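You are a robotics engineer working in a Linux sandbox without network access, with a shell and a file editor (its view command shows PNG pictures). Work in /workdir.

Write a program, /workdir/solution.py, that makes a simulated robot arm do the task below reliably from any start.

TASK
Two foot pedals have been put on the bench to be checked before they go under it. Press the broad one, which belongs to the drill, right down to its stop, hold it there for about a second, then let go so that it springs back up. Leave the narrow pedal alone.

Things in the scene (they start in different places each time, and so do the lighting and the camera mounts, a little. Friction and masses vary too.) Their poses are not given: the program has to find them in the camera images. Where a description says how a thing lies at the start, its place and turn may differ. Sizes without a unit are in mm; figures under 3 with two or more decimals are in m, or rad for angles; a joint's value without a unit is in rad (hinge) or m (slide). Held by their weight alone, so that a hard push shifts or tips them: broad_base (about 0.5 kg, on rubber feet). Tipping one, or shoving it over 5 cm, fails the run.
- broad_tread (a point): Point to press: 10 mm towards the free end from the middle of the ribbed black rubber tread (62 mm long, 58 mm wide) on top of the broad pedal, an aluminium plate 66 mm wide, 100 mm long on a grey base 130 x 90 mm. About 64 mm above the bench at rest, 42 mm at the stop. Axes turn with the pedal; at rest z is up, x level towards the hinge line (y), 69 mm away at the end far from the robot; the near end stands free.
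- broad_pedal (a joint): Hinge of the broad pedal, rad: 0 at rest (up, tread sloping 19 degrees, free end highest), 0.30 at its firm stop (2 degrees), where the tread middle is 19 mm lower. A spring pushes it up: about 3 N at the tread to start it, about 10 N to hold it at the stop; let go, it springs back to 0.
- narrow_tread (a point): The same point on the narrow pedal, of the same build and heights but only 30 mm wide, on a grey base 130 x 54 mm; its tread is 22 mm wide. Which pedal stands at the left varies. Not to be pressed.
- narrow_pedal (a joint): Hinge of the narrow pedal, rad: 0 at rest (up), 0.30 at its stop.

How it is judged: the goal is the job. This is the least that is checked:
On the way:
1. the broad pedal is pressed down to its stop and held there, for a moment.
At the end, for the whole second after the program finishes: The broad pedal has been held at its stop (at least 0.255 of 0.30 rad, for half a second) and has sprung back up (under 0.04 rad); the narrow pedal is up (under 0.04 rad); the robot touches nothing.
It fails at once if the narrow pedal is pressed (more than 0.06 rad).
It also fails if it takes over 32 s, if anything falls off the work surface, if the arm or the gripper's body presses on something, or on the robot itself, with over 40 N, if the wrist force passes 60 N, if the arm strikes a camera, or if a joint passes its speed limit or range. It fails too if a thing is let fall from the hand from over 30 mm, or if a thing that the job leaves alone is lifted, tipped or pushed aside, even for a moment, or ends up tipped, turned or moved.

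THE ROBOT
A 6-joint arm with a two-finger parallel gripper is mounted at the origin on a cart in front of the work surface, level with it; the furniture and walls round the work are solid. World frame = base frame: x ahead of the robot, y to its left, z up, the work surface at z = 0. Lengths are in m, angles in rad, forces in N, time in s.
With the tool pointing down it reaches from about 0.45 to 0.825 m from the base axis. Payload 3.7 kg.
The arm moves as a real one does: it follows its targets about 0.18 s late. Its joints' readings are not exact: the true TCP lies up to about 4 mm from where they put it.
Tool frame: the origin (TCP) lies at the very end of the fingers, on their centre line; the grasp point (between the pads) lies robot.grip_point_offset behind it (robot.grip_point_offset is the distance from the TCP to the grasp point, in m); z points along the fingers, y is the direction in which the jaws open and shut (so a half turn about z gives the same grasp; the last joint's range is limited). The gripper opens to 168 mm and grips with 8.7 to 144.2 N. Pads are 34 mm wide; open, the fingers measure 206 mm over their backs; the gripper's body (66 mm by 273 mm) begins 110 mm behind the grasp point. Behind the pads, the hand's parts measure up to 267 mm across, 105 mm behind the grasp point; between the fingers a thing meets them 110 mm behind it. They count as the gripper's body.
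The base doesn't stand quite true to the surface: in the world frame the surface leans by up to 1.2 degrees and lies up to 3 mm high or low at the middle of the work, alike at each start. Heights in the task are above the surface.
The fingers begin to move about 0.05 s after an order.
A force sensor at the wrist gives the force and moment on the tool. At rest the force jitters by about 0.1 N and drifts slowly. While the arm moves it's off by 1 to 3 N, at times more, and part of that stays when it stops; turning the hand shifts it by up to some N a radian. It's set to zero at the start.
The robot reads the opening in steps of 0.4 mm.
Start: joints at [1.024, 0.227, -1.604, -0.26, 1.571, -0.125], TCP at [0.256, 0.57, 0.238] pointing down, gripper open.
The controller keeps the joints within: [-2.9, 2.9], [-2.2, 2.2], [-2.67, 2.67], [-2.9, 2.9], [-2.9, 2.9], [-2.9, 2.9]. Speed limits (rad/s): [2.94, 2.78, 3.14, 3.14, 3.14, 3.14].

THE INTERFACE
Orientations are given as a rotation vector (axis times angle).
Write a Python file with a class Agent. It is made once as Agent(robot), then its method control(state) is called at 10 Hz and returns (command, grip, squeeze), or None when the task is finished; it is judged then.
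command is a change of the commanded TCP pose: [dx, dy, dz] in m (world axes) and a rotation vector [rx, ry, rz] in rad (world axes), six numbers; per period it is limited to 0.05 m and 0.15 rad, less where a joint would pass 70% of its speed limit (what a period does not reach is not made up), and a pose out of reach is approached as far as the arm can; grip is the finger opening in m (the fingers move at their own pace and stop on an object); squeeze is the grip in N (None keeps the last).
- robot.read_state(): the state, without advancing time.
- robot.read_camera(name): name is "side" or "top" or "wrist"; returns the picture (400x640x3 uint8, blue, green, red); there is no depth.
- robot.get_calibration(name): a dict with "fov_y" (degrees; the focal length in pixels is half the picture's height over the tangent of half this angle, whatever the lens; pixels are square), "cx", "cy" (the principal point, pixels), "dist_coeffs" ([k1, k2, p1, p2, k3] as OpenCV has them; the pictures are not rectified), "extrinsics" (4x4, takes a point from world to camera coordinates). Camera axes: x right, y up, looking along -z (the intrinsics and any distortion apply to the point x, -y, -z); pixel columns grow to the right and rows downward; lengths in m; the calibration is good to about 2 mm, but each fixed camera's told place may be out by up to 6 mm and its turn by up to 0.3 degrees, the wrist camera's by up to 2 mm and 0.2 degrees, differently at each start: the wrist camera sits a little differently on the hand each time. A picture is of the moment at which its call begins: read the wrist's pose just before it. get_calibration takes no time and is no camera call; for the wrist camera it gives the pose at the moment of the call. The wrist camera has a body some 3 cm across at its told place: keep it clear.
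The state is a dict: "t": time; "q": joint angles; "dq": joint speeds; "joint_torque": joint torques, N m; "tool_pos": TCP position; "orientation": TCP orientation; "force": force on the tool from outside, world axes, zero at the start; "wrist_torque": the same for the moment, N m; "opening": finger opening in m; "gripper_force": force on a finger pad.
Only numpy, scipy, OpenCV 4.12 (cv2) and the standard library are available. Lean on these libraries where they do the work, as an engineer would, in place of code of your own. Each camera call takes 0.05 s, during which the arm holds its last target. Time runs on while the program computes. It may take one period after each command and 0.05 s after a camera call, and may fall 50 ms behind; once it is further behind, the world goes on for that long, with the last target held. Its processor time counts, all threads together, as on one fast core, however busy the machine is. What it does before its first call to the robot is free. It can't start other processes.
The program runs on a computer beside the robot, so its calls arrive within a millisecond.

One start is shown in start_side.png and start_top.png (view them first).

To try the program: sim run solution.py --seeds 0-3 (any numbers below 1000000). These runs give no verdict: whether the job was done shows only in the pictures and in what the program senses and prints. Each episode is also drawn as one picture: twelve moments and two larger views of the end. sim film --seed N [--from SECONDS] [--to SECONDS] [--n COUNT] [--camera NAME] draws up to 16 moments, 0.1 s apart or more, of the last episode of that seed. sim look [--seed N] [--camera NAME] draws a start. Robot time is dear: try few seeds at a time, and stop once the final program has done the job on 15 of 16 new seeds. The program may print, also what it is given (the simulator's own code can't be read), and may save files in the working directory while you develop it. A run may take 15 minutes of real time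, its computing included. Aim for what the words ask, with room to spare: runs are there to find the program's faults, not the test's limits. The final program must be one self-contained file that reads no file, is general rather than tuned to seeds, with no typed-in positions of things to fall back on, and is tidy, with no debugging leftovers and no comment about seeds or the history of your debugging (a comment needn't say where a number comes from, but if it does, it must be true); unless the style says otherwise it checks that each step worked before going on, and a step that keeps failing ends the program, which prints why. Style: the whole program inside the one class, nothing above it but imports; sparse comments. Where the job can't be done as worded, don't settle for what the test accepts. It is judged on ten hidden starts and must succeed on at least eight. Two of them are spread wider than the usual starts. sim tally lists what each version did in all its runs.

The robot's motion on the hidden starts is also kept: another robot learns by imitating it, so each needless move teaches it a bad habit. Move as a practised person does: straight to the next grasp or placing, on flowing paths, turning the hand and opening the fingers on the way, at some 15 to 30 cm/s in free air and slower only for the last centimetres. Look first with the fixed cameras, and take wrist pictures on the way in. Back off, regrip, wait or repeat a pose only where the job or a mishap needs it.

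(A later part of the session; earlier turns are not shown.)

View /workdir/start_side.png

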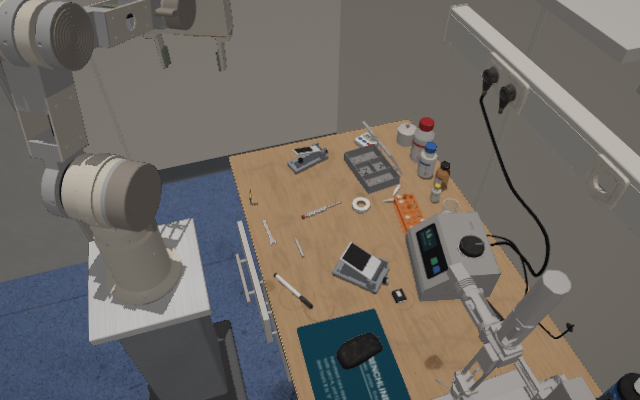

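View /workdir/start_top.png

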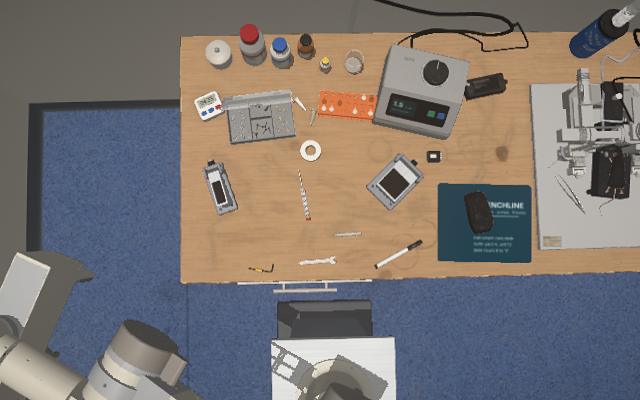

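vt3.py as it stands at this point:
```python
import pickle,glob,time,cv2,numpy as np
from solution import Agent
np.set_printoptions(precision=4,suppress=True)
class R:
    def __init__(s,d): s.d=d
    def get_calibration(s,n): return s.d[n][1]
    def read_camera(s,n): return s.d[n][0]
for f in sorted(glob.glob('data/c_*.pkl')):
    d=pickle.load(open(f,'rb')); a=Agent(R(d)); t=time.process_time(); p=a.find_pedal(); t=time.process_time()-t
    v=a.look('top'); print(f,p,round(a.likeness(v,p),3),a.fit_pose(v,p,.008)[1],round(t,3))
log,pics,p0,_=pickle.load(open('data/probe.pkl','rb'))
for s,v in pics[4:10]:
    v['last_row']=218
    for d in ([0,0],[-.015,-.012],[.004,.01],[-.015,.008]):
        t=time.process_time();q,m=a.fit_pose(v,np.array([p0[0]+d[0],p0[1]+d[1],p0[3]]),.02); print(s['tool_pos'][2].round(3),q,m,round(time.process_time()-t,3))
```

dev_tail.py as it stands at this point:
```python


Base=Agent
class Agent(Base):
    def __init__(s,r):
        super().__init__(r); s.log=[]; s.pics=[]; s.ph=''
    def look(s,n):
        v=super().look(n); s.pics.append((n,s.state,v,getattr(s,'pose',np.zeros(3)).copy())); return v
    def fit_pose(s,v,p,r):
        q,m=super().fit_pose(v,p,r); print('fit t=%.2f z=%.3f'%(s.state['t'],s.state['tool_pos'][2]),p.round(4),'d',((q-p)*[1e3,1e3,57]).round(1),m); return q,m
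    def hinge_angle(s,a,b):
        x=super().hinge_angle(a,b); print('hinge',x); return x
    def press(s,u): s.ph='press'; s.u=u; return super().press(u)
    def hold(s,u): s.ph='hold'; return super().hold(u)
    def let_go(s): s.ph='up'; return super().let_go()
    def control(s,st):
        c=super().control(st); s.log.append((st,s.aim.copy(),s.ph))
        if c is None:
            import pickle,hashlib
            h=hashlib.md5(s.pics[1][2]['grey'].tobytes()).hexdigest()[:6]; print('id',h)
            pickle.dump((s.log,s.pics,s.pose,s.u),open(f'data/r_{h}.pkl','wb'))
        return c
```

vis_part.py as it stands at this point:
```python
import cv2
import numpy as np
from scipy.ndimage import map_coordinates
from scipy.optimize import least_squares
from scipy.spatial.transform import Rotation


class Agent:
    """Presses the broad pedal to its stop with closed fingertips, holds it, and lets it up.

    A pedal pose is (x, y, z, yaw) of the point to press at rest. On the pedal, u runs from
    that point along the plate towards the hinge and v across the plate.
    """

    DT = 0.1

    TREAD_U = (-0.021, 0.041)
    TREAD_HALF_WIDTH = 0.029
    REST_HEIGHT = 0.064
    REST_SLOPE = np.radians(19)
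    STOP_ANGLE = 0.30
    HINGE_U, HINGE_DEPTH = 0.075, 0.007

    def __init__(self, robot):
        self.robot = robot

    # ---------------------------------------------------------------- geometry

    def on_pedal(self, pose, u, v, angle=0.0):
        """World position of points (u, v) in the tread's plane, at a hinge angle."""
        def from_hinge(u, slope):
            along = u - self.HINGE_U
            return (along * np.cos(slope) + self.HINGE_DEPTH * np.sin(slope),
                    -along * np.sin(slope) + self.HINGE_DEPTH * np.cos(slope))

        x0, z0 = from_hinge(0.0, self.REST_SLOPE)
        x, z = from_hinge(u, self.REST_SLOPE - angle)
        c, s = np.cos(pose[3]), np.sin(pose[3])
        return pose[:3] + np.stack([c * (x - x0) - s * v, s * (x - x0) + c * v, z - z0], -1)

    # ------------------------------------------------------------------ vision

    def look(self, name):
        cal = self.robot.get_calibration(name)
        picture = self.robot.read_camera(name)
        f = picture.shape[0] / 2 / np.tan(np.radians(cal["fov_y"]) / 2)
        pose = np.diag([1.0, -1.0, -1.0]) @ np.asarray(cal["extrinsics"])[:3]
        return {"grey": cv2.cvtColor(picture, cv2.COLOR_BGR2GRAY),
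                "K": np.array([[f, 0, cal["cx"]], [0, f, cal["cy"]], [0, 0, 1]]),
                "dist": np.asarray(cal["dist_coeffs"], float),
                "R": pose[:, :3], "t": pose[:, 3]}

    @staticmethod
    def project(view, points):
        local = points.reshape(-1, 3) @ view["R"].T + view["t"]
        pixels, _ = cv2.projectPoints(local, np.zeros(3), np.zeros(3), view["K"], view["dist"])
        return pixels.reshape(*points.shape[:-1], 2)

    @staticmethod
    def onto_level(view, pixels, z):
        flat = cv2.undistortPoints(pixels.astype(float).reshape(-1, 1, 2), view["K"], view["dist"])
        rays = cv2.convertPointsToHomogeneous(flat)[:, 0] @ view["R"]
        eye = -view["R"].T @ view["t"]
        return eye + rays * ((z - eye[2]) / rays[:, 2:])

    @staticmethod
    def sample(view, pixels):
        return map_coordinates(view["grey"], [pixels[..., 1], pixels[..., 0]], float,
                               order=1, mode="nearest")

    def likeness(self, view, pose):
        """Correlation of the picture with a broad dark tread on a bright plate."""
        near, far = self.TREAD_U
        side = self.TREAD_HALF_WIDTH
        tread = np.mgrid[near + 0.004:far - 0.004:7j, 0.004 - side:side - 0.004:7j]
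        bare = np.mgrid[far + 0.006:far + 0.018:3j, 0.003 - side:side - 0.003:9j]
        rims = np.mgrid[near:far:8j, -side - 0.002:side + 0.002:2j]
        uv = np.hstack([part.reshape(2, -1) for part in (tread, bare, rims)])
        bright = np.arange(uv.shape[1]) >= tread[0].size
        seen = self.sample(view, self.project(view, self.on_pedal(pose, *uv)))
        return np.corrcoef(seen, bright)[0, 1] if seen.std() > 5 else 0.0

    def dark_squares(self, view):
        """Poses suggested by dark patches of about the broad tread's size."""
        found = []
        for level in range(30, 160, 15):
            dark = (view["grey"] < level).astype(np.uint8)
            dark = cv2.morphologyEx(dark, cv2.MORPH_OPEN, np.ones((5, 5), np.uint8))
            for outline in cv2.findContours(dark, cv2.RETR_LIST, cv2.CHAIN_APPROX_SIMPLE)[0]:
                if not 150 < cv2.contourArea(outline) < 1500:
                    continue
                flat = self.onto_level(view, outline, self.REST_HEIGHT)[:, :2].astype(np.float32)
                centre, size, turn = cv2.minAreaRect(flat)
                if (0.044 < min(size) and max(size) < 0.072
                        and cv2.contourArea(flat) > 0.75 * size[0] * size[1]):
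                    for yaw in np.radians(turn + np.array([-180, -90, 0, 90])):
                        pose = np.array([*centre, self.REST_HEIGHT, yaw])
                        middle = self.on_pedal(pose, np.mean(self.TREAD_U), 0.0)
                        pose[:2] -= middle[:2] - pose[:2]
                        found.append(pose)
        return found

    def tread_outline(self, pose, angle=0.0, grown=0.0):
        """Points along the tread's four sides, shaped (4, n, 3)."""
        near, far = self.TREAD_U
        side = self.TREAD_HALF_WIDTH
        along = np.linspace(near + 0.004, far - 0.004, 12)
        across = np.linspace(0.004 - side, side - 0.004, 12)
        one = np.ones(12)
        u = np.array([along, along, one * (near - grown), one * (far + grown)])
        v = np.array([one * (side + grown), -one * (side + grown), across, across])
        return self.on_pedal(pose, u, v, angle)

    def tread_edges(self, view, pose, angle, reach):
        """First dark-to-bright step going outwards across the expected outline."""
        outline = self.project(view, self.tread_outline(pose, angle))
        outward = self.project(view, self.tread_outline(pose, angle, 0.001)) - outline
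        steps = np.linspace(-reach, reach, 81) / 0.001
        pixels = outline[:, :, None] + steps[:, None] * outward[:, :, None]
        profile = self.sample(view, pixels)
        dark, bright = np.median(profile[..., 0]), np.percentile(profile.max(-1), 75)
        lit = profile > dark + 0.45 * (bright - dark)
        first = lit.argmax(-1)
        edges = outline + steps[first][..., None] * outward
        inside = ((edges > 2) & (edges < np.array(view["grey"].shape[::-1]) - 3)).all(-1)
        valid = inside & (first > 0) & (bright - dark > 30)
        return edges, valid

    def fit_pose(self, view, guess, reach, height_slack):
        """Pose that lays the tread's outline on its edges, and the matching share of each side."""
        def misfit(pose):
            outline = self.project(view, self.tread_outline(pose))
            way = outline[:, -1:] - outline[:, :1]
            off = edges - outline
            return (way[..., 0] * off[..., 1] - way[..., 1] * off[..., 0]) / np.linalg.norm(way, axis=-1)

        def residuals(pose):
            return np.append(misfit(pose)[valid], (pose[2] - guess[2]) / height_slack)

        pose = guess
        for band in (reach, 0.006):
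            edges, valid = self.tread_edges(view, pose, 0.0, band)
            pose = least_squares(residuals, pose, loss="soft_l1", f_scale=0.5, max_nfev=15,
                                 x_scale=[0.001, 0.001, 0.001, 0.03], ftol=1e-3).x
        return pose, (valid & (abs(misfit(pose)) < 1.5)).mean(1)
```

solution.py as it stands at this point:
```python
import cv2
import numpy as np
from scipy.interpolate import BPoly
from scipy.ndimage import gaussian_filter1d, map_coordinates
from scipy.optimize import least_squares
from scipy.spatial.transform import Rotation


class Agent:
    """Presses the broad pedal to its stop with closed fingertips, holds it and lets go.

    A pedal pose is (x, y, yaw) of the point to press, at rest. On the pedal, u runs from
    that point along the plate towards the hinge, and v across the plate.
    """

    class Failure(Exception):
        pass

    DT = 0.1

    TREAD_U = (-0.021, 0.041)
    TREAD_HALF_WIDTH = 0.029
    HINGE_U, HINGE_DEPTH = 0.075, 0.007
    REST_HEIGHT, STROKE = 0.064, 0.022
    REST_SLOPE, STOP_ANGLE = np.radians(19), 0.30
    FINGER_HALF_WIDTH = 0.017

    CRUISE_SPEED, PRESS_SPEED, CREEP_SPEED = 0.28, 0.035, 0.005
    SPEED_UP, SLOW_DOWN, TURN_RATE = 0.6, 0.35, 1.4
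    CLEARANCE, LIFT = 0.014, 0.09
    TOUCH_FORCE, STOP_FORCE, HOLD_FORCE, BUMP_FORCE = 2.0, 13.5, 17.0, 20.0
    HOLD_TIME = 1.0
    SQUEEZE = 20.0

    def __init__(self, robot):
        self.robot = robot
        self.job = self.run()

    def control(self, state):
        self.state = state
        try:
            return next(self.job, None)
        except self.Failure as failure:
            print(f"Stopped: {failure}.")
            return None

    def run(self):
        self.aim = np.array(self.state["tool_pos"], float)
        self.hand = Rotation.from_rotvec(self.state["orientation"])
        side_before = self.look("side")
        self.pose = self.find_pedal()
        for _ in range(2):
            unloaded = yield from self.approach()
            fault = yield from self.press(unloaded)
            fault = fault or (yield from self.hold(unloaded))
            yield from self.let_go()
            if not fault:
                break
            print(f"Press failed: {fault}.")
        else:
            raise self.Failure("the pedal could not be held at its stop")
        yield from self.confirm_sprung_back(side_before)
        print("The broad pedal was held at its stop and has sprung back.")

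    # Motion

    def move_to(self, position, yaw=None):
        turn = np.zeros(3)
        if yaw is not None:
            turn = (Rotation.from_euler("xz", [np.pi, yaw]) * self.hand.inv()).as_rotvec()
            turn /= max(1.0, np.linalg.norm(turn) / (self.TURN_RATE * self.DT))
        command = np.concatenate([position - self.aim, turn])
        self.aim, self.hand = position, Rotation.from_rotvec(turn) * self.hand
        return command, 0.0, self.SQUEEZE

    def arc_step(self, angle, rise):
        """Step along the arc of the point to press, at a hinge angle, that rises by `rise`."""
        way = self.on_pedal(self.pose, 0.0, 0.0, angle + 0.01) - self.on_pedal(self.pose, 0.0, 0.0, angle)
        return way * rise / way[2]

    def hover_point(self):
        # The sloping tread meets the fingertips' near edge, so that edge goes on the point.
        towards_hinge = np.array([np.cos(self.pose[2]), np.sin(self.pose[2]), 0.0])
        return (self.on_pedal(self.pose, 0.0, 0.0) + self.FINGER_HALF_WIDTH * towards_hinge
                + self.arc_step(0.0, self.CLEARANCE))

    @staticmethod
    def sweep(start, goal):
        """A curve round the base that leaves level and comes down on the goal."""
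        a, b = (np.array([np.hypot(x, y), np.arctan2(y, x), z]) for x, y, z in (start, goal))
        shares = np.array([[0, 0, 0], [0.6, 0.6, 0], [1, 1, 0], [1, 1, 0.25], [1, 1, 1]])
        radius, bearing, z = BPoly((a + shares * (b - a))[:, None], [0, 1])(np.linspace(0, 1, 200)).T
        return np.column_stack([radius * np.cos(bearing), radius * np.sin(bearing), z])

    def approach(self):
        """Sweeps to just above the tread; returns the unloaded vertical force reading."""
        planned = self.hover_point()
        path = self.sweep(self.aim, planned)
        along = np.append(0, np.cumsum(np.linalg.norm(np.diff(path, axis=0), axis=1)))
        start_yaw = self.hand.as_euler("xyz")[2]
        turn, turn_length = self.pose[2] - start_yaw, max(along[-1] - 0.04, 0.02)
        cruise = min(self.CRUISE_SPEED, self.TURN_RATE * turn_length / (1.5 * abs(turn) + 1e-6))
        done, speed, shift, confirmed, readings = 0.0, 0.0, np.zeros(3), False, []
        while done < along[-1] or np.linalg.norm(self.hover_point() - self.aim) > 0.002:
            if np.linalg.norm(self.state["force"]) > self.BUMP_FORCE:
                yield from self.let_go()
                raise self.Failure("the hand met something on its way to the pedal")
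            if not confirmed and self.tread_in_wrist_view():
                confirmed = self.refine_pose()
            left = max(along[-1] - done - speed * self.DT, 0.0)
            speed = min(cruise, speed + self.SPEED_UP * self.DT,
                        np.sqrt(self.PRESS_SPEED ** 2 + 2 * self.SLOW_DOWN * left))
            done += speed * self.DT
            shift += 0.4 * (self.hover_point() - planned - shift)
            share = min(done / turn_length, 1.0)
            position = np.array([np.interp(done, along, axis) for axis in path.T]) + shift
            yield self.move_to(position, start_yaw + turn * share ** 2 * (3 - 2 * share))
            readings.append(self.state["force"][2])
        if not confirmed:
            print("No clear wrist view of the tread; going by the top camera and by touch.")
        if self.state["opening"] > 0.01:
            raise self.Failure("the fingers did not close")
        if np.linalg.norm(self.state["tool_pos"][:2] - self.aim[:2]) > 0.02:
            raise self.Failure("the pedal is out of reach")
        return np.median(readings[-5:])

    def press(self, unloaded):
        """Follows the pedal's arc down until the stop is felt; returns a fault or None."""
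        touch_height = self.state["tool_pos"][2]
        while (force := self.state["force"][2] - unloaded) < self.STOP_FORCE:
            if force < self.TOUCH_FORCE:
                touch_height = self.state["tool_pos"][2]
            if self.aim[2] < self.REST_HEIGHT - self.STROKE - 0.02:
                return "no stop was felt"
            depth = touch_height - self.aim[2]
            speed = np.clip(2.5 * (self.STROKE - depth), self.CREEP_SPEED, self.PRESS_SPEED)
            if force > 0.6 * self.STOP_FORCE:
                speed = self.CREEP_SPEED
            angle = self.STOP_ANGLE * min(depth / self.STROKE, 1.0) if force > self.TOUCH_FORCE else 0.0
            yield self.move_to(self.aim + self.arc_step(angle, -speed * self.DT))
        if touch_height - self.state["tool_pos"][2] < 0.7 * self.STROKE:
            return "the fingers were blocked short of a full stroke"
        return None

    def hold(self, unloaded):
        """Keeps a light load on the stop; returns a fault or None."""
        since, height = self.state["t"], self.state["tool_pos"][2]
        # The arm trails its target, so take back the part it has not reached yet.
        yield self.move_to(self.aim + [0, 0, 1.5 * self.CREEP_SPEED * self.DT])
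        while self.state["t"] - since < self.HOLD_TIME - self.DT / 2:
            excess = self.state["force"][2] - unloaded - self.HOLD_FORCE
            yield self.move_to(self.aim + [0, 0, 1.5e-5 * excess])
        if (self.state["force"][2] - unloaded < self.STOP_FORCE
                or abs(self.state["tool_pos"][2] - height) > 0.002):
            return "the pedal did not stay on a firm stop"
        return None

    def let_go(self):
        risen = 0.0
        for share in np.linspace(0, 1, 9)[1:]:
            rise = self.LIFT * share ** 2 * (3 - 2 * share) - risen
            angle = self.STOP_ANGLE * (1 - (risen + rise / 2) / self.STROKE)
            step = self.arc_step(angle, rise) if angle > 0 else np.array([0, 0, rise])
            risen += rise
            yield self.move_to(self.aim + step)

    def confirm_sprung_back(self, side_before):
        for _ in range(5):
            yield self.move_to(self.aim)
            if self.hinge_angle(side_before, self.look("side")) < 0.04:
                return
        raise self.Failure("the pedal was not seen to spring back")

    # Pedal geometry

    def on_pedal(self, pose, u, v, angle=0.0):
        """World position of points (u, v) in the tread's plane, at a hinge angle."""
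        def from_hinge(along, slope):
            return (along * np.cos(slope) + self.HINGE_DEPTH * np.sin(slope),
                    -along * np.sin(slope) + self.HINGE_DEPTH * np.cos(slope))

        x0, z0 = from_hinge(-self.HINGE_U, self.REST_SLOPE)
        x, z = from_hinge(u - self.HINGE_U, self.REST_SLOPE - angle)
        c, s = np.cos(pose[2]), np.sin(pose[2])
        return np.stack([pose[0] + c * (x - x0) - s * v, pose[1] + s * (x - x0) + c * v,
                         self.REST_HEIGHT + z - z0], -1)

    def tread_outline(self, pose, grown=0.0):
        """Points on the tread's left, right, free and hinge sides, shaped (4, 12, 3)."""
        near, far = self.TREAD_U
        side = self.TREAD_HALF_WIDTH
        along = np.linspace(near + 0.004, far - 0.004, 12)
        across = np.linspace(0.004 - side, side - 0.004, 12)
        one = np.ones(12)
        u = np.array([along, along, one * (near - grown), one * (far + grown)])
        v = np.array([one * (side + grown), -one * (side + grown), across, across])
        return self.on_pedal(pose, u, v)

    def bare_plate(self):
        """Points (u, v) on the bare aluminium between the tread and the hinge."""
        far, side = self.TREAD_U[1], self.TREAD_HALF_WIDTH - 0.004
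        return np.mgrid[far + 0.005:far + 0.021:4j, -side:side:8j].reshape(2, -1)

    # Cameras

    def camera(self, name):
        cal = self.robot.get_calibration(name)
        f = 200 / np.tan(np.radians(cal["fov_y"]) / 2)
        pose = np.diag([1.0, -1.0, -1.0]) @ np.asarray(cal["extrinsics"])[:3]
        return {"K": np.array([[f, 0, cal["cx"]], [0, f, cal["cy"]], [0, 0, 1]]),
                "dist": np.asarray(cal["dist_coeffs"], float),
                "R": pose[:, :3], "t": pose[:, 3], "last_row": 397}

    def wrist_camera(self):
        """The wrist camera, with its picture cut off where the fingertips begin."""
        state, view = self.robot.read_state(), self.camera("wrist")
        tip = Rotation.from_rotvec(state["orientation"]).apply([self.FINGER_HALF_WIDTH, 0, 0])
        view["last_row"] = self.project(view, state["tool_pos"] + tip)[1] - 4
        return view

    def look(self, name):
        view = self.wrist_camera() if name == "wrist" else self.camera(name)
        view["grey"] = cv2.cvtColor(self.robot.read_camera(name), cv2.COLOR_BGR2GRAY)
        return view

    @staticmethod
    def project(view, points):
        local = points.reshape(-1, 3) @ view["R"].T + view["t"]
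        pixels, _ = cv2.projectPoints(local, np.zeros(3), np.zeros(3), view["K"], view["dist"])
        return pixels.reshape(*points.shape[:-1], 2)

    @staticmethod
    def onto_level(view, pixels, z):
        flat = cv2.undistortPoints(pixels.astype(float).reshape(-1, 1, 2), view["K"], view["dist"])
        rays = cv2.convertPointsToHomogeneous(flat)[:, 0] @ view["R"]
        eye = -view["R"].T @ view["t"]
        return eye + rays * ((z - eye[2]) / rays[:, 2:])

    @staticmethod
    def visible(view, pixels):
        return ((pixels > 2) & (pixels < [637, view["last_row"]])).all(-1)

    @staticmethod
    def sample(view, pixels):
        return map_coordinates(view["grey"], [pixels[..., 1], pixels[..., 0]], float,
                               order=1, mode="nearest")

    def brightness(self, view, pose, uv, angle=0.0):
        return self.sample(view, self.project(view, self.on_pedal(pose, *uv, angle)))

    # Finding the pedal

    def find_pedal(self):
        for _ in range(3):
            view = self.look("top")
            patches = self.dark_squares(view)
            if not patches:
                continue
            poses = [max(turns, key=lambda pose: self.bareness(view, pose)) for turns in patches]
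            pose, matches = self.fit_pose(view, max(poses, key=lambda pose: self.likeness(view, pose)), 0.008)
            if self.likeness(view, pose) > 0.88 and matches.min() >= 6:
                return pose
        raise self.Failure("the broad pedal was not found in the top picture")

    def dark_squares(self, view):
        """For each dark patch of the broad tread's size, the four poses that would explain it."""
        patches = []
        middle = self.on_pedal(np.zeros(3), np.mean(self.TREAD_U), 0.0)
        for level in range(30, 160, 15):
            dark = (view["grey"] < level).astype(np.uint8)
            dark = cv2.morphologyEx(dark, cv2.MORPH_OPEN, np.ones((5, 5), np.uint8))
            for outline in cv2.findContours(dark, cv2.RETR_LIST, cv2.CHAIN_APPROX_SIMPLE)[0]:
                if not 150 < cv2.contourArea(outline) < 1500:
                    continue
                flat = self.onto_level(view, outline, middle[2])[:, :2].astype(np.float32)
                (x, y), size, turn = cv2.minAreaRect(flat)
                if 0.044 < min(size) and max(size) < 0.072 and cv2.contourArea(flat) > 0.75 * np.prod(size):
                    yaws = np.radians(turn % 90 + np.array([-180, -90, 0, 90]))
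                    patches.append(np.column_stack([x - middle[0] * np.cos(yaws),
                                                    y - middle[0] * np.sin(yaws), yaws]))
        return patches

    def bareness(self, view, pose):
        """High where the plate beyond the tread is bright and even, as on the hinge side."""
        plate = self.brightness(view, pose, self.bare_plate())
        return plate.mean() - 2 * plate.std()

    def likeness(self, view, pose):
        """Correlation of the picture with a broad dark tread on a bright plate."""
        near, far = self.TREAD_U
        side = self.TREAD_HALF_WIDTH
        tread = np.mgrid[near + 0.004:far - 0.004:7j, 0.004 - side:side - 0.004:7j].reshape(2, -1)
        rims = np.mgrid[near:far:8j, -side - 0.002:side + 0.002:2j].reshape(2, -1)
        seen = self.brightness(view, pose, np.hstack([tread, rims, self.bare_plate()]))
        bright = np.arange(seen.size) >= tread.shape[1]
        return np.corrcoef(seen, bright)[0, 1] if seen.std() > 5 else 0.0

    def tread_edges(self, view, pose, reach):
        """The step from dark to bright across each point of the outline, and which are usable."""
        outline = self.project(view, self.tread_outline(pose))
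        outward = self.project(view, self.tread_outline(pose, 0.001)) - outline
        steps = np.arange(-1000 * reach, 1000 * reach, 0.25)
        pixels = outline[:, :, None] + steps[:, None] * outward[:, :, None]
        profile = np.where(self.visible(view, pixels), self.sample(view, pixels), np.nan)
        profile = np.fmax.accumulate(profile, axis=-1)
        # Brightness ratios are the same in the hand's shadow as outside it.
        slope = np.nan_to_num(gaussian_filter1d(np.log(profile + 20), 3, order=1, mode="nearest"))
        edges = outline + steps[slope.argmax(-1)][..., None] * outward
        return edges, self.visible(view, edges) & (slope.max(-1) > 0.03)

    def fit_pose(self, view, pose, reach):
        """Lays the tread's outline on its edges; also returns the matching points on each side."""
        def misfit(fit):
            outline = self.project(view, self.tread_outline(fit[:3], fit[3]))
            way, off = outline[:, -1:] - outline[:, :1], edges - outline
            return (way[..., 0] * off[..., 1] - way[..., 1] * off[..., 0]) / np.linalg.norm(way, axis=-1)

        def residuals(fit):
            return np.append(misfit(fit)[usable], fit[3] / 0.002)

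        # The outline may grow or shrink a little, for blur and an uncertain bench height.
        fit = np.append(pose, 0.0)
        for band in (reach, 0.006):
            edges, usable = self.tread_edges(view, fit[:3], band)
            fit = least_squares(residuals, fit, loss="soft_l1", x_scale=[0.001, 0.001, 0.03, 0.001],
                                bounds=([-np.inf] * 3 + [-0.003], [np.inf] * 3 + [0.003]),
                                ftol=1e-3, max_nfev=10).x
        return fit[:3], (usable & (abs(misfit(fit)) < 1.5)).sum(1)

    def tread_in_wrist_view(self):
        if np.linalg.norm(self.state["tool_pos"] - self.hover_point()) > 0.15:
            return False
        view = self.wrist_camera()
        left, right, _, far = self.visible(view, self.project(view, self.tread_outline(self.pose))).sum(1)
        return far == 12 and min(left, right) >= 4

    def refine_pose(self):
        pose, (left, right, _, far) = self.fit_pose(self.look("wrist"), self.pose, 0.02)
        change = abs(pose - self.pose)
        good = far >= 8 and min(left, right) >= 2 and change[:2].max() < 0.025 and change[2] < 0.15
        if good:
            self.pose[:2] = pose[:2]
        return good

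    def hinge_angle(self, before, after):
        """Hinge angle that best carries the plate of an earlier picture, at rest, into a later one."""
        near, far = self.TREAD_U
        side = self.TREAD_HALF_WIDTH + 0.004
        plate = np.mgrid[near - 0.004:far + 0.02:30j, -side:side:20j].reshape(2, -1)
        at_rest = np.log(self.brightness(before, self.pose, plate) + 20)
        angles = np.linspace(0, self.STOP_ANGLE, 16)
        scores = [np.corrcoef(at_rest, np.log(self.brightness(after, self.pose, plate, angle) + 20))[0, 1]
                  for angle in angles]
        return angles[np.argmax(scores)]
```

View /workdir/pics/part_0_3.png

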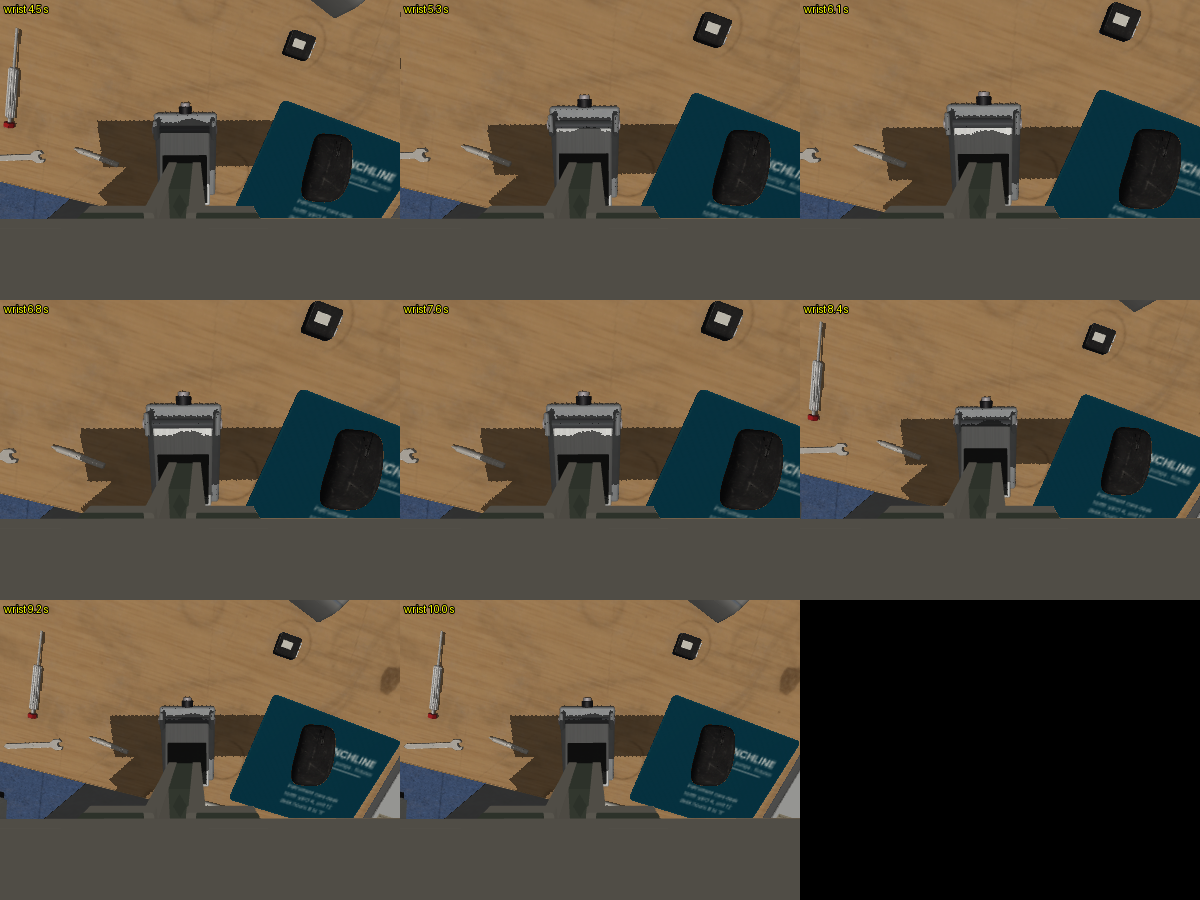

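```bash
cd /workdir; python3 - <<'E'
s=open('solution.py').read()
s=s.replace("""        while done < along[-1] or np.linalg.norm(self.hover_point() - self.aim) > 0.002:
""","""        while done < along[-1] - 0.004 or np.linalg.norm(self.hover_point() - planned - shift) > 0.002:
""")
s=s.replace("2.0, 13.5, 17.0, 20.0","2.0, 13.5, 18.0, 20.0").replace("1.5e-5 * excess","1e-5 * excess")
open('solution.py','w').write(s)
t=open('dev_tail.py').read()
t=t.replace("    def let_go(s): s.ph='up'; return","    def let_go(s): s.ph='up'; print('pressed check:'); s.hinge_angle(s.pics[0][2],s.look('side')); return")
open('dev_tail.py','w').write(t)
import pickle,numpy as np,cv2
from solution import Agent
for i in ('09809c','92b978','244990'):
    log,*_=pickle.load(open(f'data/r_{i}.pkl','rb')); q=np.array([s['q'] for s,_,_ in log]); print(q.min(0).round(2),q.max(0).round(2))
class R:
    def __init__(s,d): s.d=d
    def get_calibration(s,n): return s.d[n][1]
    def read_camera(s,n): return s.d[n][0]
d=pickle.load(open('data/c_687c77.pkl','rb')); a=Agent(R(d)); T,S=a.look('top'),a.look('side')
def cen(im,box,m):
    x0,y0,x1,y1=box; yy,xx=np.nonzero(m(im[y0:y1,x0:x1].astype(int))); return np.array([[xx.mean()+x0,yy.mean()+y0]])
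dark=lambda i:i.max(-1)<55
pt,ps=cen(d['top'][0],(420,52,455,85),dark),cen(d['side'][0],(462,230,494,258),dark)
z=np.arange(0,.25,.002); e=[np.linalg.norm(a.onto_level(T,pt,h)-a.onto_level(S,ps,h)) for h in z]; print('knob',a.onto_level(T,pt,z[np.argmin(e)]),min(e))
E
cat solution.py dev_tail.py > dev.py; sim run dev.py --seeds 7,9,10,11
```

```text
[-0.59 -0.19 -2.49 -1.12  1.57 -0.88] [ 1.02  0.23 -1.6  -0.26  1.57 -0.13]
[ 0.44  0.05 -2.22 -0.99  1.57 -0.14] [ 1.02  0.34 -1.6  -0.26  1.57  0.78]
[-0.22 -0.08 -2.33 -1.05  1.57 -1.35] [ 1.02  0.29 -1.6  -0.26  1.57 -0.13]
knob [[ 0.81692323 -0.25922616  0.102     ]] 0.01300470958751889
seed 7: ran (10.29 s, 0.09 s of it while the program computed)
  peaks (forces smoothed over 0.04 s; joint_speed as a share of its limit): {'wrist_N': 22.34, 'joint_speed': 0.19}
  printed:
    fit t=0.00 z=0.238 [ 0.5168 -0.1457 -0.8826] d [ 0.2  0.2 -0.2] [12 12 12 12]
    fit t=3.39 z=0.202 [ 0.5169 -0.1455 -0.8868] d [-4.1 -2.   0.2] [12 12 12 12]
    pressed check:
    hinge 0.3
    hinge 0.04
    hinge 0.02
    The broad pedal was held at its stop and has sprung back.
    id 973072
seed 9: ran (10.01 s, 0.06 s of it while the program computed)
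  peaks (forces smoothed over 0.04 s; joint_speed as a share of its limit): {'wrist_N': 25.16, 'joint_speed': 0.2}
  printed:
    fit t=0.00 z=0.238 [ 0.5031 -0.1276  0.2532] d [-0.1  0.7  0.7] [12 12 12 12]
    fit t=3.36 z=0.177 [ 0.503  -0.1269  0.265 ] d [-5.  -5.2  0.2] [ 3  3  0 12]
    pressed check:
    hinge 0.28
    hinge 0.0
    The broad pedal was held at its stop and has sprung back.
    id ce21f3
seed 10: ran (9.45 s)
  peaks (forces smoothed over 0.04 s; joint_speed as a share of its limit): {'wrist_N': 27.98, 'joint_speed': 0.22}
  printed:
    fit t=0.00 z=0.238 [ 0.4715 -0.0634  0.4743] d [-0.1  0.3 -1.2] [12 12 12 12]
    fit t=3.00 z=0.176 [ 0.4714 -0.0631  0.4532] d [-0.8 -2.5  0.7] [ 3  3  0 12]
    pressed check:
    hinge 0.3
    hinge 0.0
    The broad pedal was held at its stop and has sprung back.
    id 77bc16
seed 11: ran (8.75 s)
  peaks (forces smoothed over 0.04 s; joint_speed as a share of its limit): {'wrist_N': 26.54, 'joint_speed': 0.3}
  printed:
    fit t=0.00 z=0.238 [ 0.4622  0.2349 -0.7278] d [-0.3 -0.5  1.3] [12 12 12 12]
    fit t=2.00 z=0.207 [ 0.4619  0.2344 -0.705 ] d [ 3.8 -3.7  0.1] [12 12 12 12]
    pressed check:
    hinge 0.3
    hinge 0.0
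    The broad pedal was held at its stop and has sprung back.
    id 6f3988
seed 7 drawn, picture: /workdir/pics/film_21_7.png
seed 9 drawn, picture: /workdir/pics/film_21_9.png
seed 10 drawn, picture: /workdir/pics/film_21_10.png
seed 11 drawn, picture: /workdir/pics/film_21_11.png
4 run
```

```bash
cd /workdir; cat > stress.py <<'E'
import pickle,glob,cv2,numpy as np,time
from solution import Agent
rng=np.random.default_rng(0)
class R:
    def __init__(s,im,c): s.im,s.c=im,c
    def get_calibration(s,n): return s.c
    def read_camera(s,n): return s.im
res={}; L=[];O=[];tt=[]
for f in sorted(glob.glob('data/c_*.pkl')):
    im,c=pickle.load(open(f,'rb'))['top']; a=Agent(R(im,c)); p=a.find_pedal(); v=a.look('top'); px=a.project(v,a.on_pedal(p,.02,0.))
    Y,X=np.mgrid[:400,:640]
    for k in range(24):
        kind='gain' if k<4 else 'absent' if k==4 else 'shadow'
        g=np.ones((400,640)); src=im.copy()
        if kind=='gain': g*=[.45,.7,1.25,1.5][k]
        elif kind=='absent': cv2.circle(src,tuple(int(x) for x in px),34,(110,150,190),-1)
        else:
            th=rng.uniform(0,6.3); m=((X-px[0])*np.cos(th)+(Y-px[1])*np.sin(th)>rng.uniform(-22,22))&(np.hypot(X-px[0],Y-px[1])<70)
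            g=1-rng.uniform(.4,.62)*cv2.GaussianBlur(m.astype(float),(0,0),.7)
        b=Agent(R(np.clip(src*g[...,None],0,255).astype(np.uint8),c))
        try:
            t=time.process_time(); q=b.find_pedal(); tt.append(time.process_time()-t)
            r='ok' if np.abs(q-p)[:2].max()<.004 and abs(q[2]-p[2])<.1 else 'turned' if np.abs(q-p)[:2].max()<.025 else 'WRONG'
            if r=='ok': L.append(b.likeness(b.look('top'),q))
        except Agent.Failure: r='none'
        res[kind,r]=res.get((kind,r),0)+1
print(res,np.percentile(L,[0,5,50]),np.mean(tt))
E
python3 stress.py
```

```text
{('gain', 'ok'): 48, ('absent', 'none'): 12, ('shadow', 'turned'): 70, ('shadow', 'ok'): 138, ('shadow', 'none'): 20} [0.8895639  0.90909995 0.98405616] 0.07063347702343743
```

```bash
cd /workdir; python3 - <<'E'
s=open('solution.py').read()
def rep(a,b):
    global s
    assert a in s,a
    s=s.replace(a,b)
rep('''        view["grey"] = cv2.cvtColor(self.robot.read_camera(name), cv2.COLOR_BGR2GRAY)
''','''        picture = self.robot.read_camera(name)
        view["grey"] = cv2.cvtColor(picture, cv2.COLOR_BGR2GRAY)
        view["saturation"] = cv2.cvtColor(picture, cv2.COLOR_BGR2HSV)[..., 1]
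''')
rep(s[s.index("    @staticmethod\n    def sample"):s.index("    # Finding the pedal")],'''    @staticmethod
    def sample(image, pixels):
        return map_coordinates(image, [pixels[..., 1], pixels[..., 0]], float, order=1, mode="nearest")

    def brightness(self, view, pixels):
        """Logarithmic, so that a contrast is about the same in shadow as outside it."""
        return np.log(self.sample(view["grey"], pixels) + 15)

    def pedal_pixels(self, view, pose, uv, angle=0.0):
        return self.project(view, self.on_pedal(pose, *uv, angle))

''')
rep(s[s.index("    def bareness"):s.index("    def likeness")],'''    def hinge_evidence(self, view, pose):
        """High where bright plate and then grey base, not bench, lie beyond the tread."""
        far, side = self.TREAD_U[1], self.TREAD_HALF_WIDTH
        base = np.mgrid[far + 0.028:far + 0.042:4j, -side:side:8j]
        saturation = self.sample(view["saturation"], self.pedal_pixels(view, pose, base)) / 255
        plate = self.brightness(view, self.pedal_pixels(view, pose, self.bare_plate()))
        return plate.mean() - 5 * saturation.mean()

''')
rep("self.bareness(view, pose)","self.hinge_evidence(view, pose)")
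rep('''        seen = self.brightness(view, pose, np.hstack([tread, rims, self.bare_plate()]))
''','''        seen = self.brightness(view, self.pedal_pixels(view, pose, np.hstack([tread, rims, self.bare_plate()])))
''')
rep("seen.std() > 5","seen.std() > 0.1")
rep("self.sample(view, pixels), np.nan)","self.brightness(view, pixels), np.nan)")
rep("        # Brightness ratios are the same in the hand's shadow as outside it.\n","")
rep("np.log(profile + 20), 3","profile, 3")
rep(s[s.index("        at_rest = np.log"):],'''        at_rest = self.brightness(before, self.pedal_pixels(before, self.pose, plate))

        def agreement(angle):
            moved = self.brightness(after, self.pedal_pixels(after, self.pose, plate, angle))
            return np.corrcoef(at_rest, moved)[0, 1]

        return max(np.linspace(0, self.STOP_ANGLE, 16), key=agreement)
''')
rep("for level in range(30, 160, 15):","for level in np.geomspace(25, 150, 9):")
rep(s[s.index("            pose, matches = self.fit_pose"):s.index('        raise self.Failure("the broad pedal was not')],'''            poses.sort(key=lambda pose: self.likeness(view, pose), reverse=True)
            for guess in poses[:8]:
                pose, matches = self.fit_pose(view, guess, 0.008)
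                if self.likeness(view, pose) > 0.8 and matches.min() >= 9:
                    return pose
''')
open('solution.py','w').write(s)
E
python3 stress.py; python3 vt3.py | head -12
python3 - <<'E'
import pickle,glob,numpy as np
from solution import Agent
a=Agent(None)
for f in sorted(glob.glob('data/r_*.pkl')):
    log,pics,p,u=pickle.load(open(f,'rb')); a.pose=p
    w=[x for x in pics if x[0]=='wrist'][0]; q,m=a.fit_pose(w[2],w[3],.02)
    print(f,((q-p)*[1e3,1e3,57]).round(1),m,[round(a.hinge_angle(pics[0][2],x[2]),2) for x in pics[1:] if x[0]=='side'])
class R:
    def __init__(s,d): s.d=d
    def get_calibration(s,n): return s.d[n][1]
    def read_camera(s,n): return s.d[n][0]
for f in sorted(glob.glob('data/c_*.pkl')):
    a=Agent(R(pickle.load(open(f,'rb')))); p=a.find_pedal(); v=a.look('top'); o=[]
    for t in a.dark_squares(v):
        g=max(t,key=lambda p:a.hinge_evidence(v,p))
        if np.hypot(*(g-p)[:2])>.03:
            q,m=a.fit_pose(v,g,.008); o.append((round(float(a.likeness(v,q)),2),int(m.min())))
        else: e=np.sort([a.hinge_evidence(v,x) for x in t])
    print(round(e[-1]-e[-2],2),sorted(o)[::-1][:3],max(m for _,m in o))
E
```

```text
{('gain', 'ok'): 48, ('absent', 'none'): 12, ('shadow', 'ok'): 227, ('shadow', 'none'): 1} [0.80918804 0.9025251  0.98067717] 0.08158810630181805
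data/c_265650.pkl [ 0.5169 -0.1454 -0.8878] 0.997 [12 12 12 12] 0.101
data/c_2f000c.pkl [ 0.4954  0.2764 -0.0481] 0.995 [12 12 12 12] 0.105
data/c_44e821.pkl [ 0.5029 -0.1269  0.2651] 0.995 [12 12 12 12] 0.095
data/c_687c77.pkl [ 0.5126 -0.1666  0.577 ] 0.997 [12 12 12 12] 0.09
data/c_866185.pkl [ 0.4714 -0.0631  0.4536] 0.997 [12 12 12 12] 0.091
data/c_8f5f51.pkl [0.3922 0.2446 0.2095] 0.996 [12 12 12 12] 0.094
data/c_9c923a.pkl [ 0.4018 -0.1851  0.2962] 0.996 [12 12 12 12] 0.089
data/c_a4ab37.pkl [ 0.5247  0.1667 -0.3011] 0.995 [12 12 12 12] 0.089
data/c_a9019d.pkl [ 0.4619  0.2344 -0.7057] 0.992 [12 12 12 12] 0.095
data/c_cb71b9.pkl [ 0.4866 -0.0301  1.1354] 0.997 [12 12 12 12] 0.097
data/c_f75b68.pkl [ 0.4305  0.311  -0.3142] 0.995 [12 12 12 12] 0.099
data/c_ffe2d6.pkl [ 0.5509  0.2377 -0.5091] 0.998 [12 12 12 12] 0.09
data/r_09809c.pkl [ 0.1 -0.1  0.3] [ 4  4  0 12] [np.float64(0.0)]
data/r_244990.pkl [-0.  -0.1 -0.1] [ 3  3  0 12] [np.float64(0.0)]
data/r_6f3988.pkl [ 0.1 -0.   0.1] [12 12 12 12] [np.float64(0.3), np.float64(0.0)]
data/r_753ea2.pkl [-0.1  0.   0.8] [ 3  3  0 12] [np.float64(0.0)]
data/r_77bc16.pkl [-0.1 -0.   0.7] [ 3  3  0 12] [np.float64(0.3), np.float64(0.0)]
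data/r_92b978.pkl [0.  0.1 0.1] [11  9  0 12] [np.float64(0.02)]
data/r_973072.pkl [-0.  -0.   0.2] [12 12 12 12] [np.float64(0.3), np.float64(0.04), np.float64(0.02)]
data/r_ce21f3.pkl [ 0.  -0.1  0.3] [ 3  3  0 12] [np.float64(0.28), np.float64(0.0)]
2.2 [(0.79, 5), (0.79, 5), (0.78, 6)] 6
2.28 [(0.84, 7), (0.83, 6), (0.8, 5)] 7
2.16 [(0.78, 7), (0.76, 6), (0.76, 6)] 7
2.25 [(0.79, 6), (0.78, 5), (0.78, 5)] 6
2.05 [(0.82, 7), (0.82, 7), (0.82, 6)] 7
2.27 [(0.81, 7), (0.81, 7), (0.81, 6)] 7
2.05 [(0.8, 6), (0.79, 6), (0.79, 6)] 6
2.07 [(0.8, 8), (0.79, 4), (0.78, 6)] 8
2.03 [(0.8, 7), (0.78, 6), (0.78, 6)] 7
2.27 [(0.76, 6), (0.76, 6), (0.76, 5)] 6
2.04 [(0.86, 7), (0.8, 6), (0.75, 6)] 7
2.18 [(0.84, 7), (0.8, 6), (0.79, 6)] 7
```

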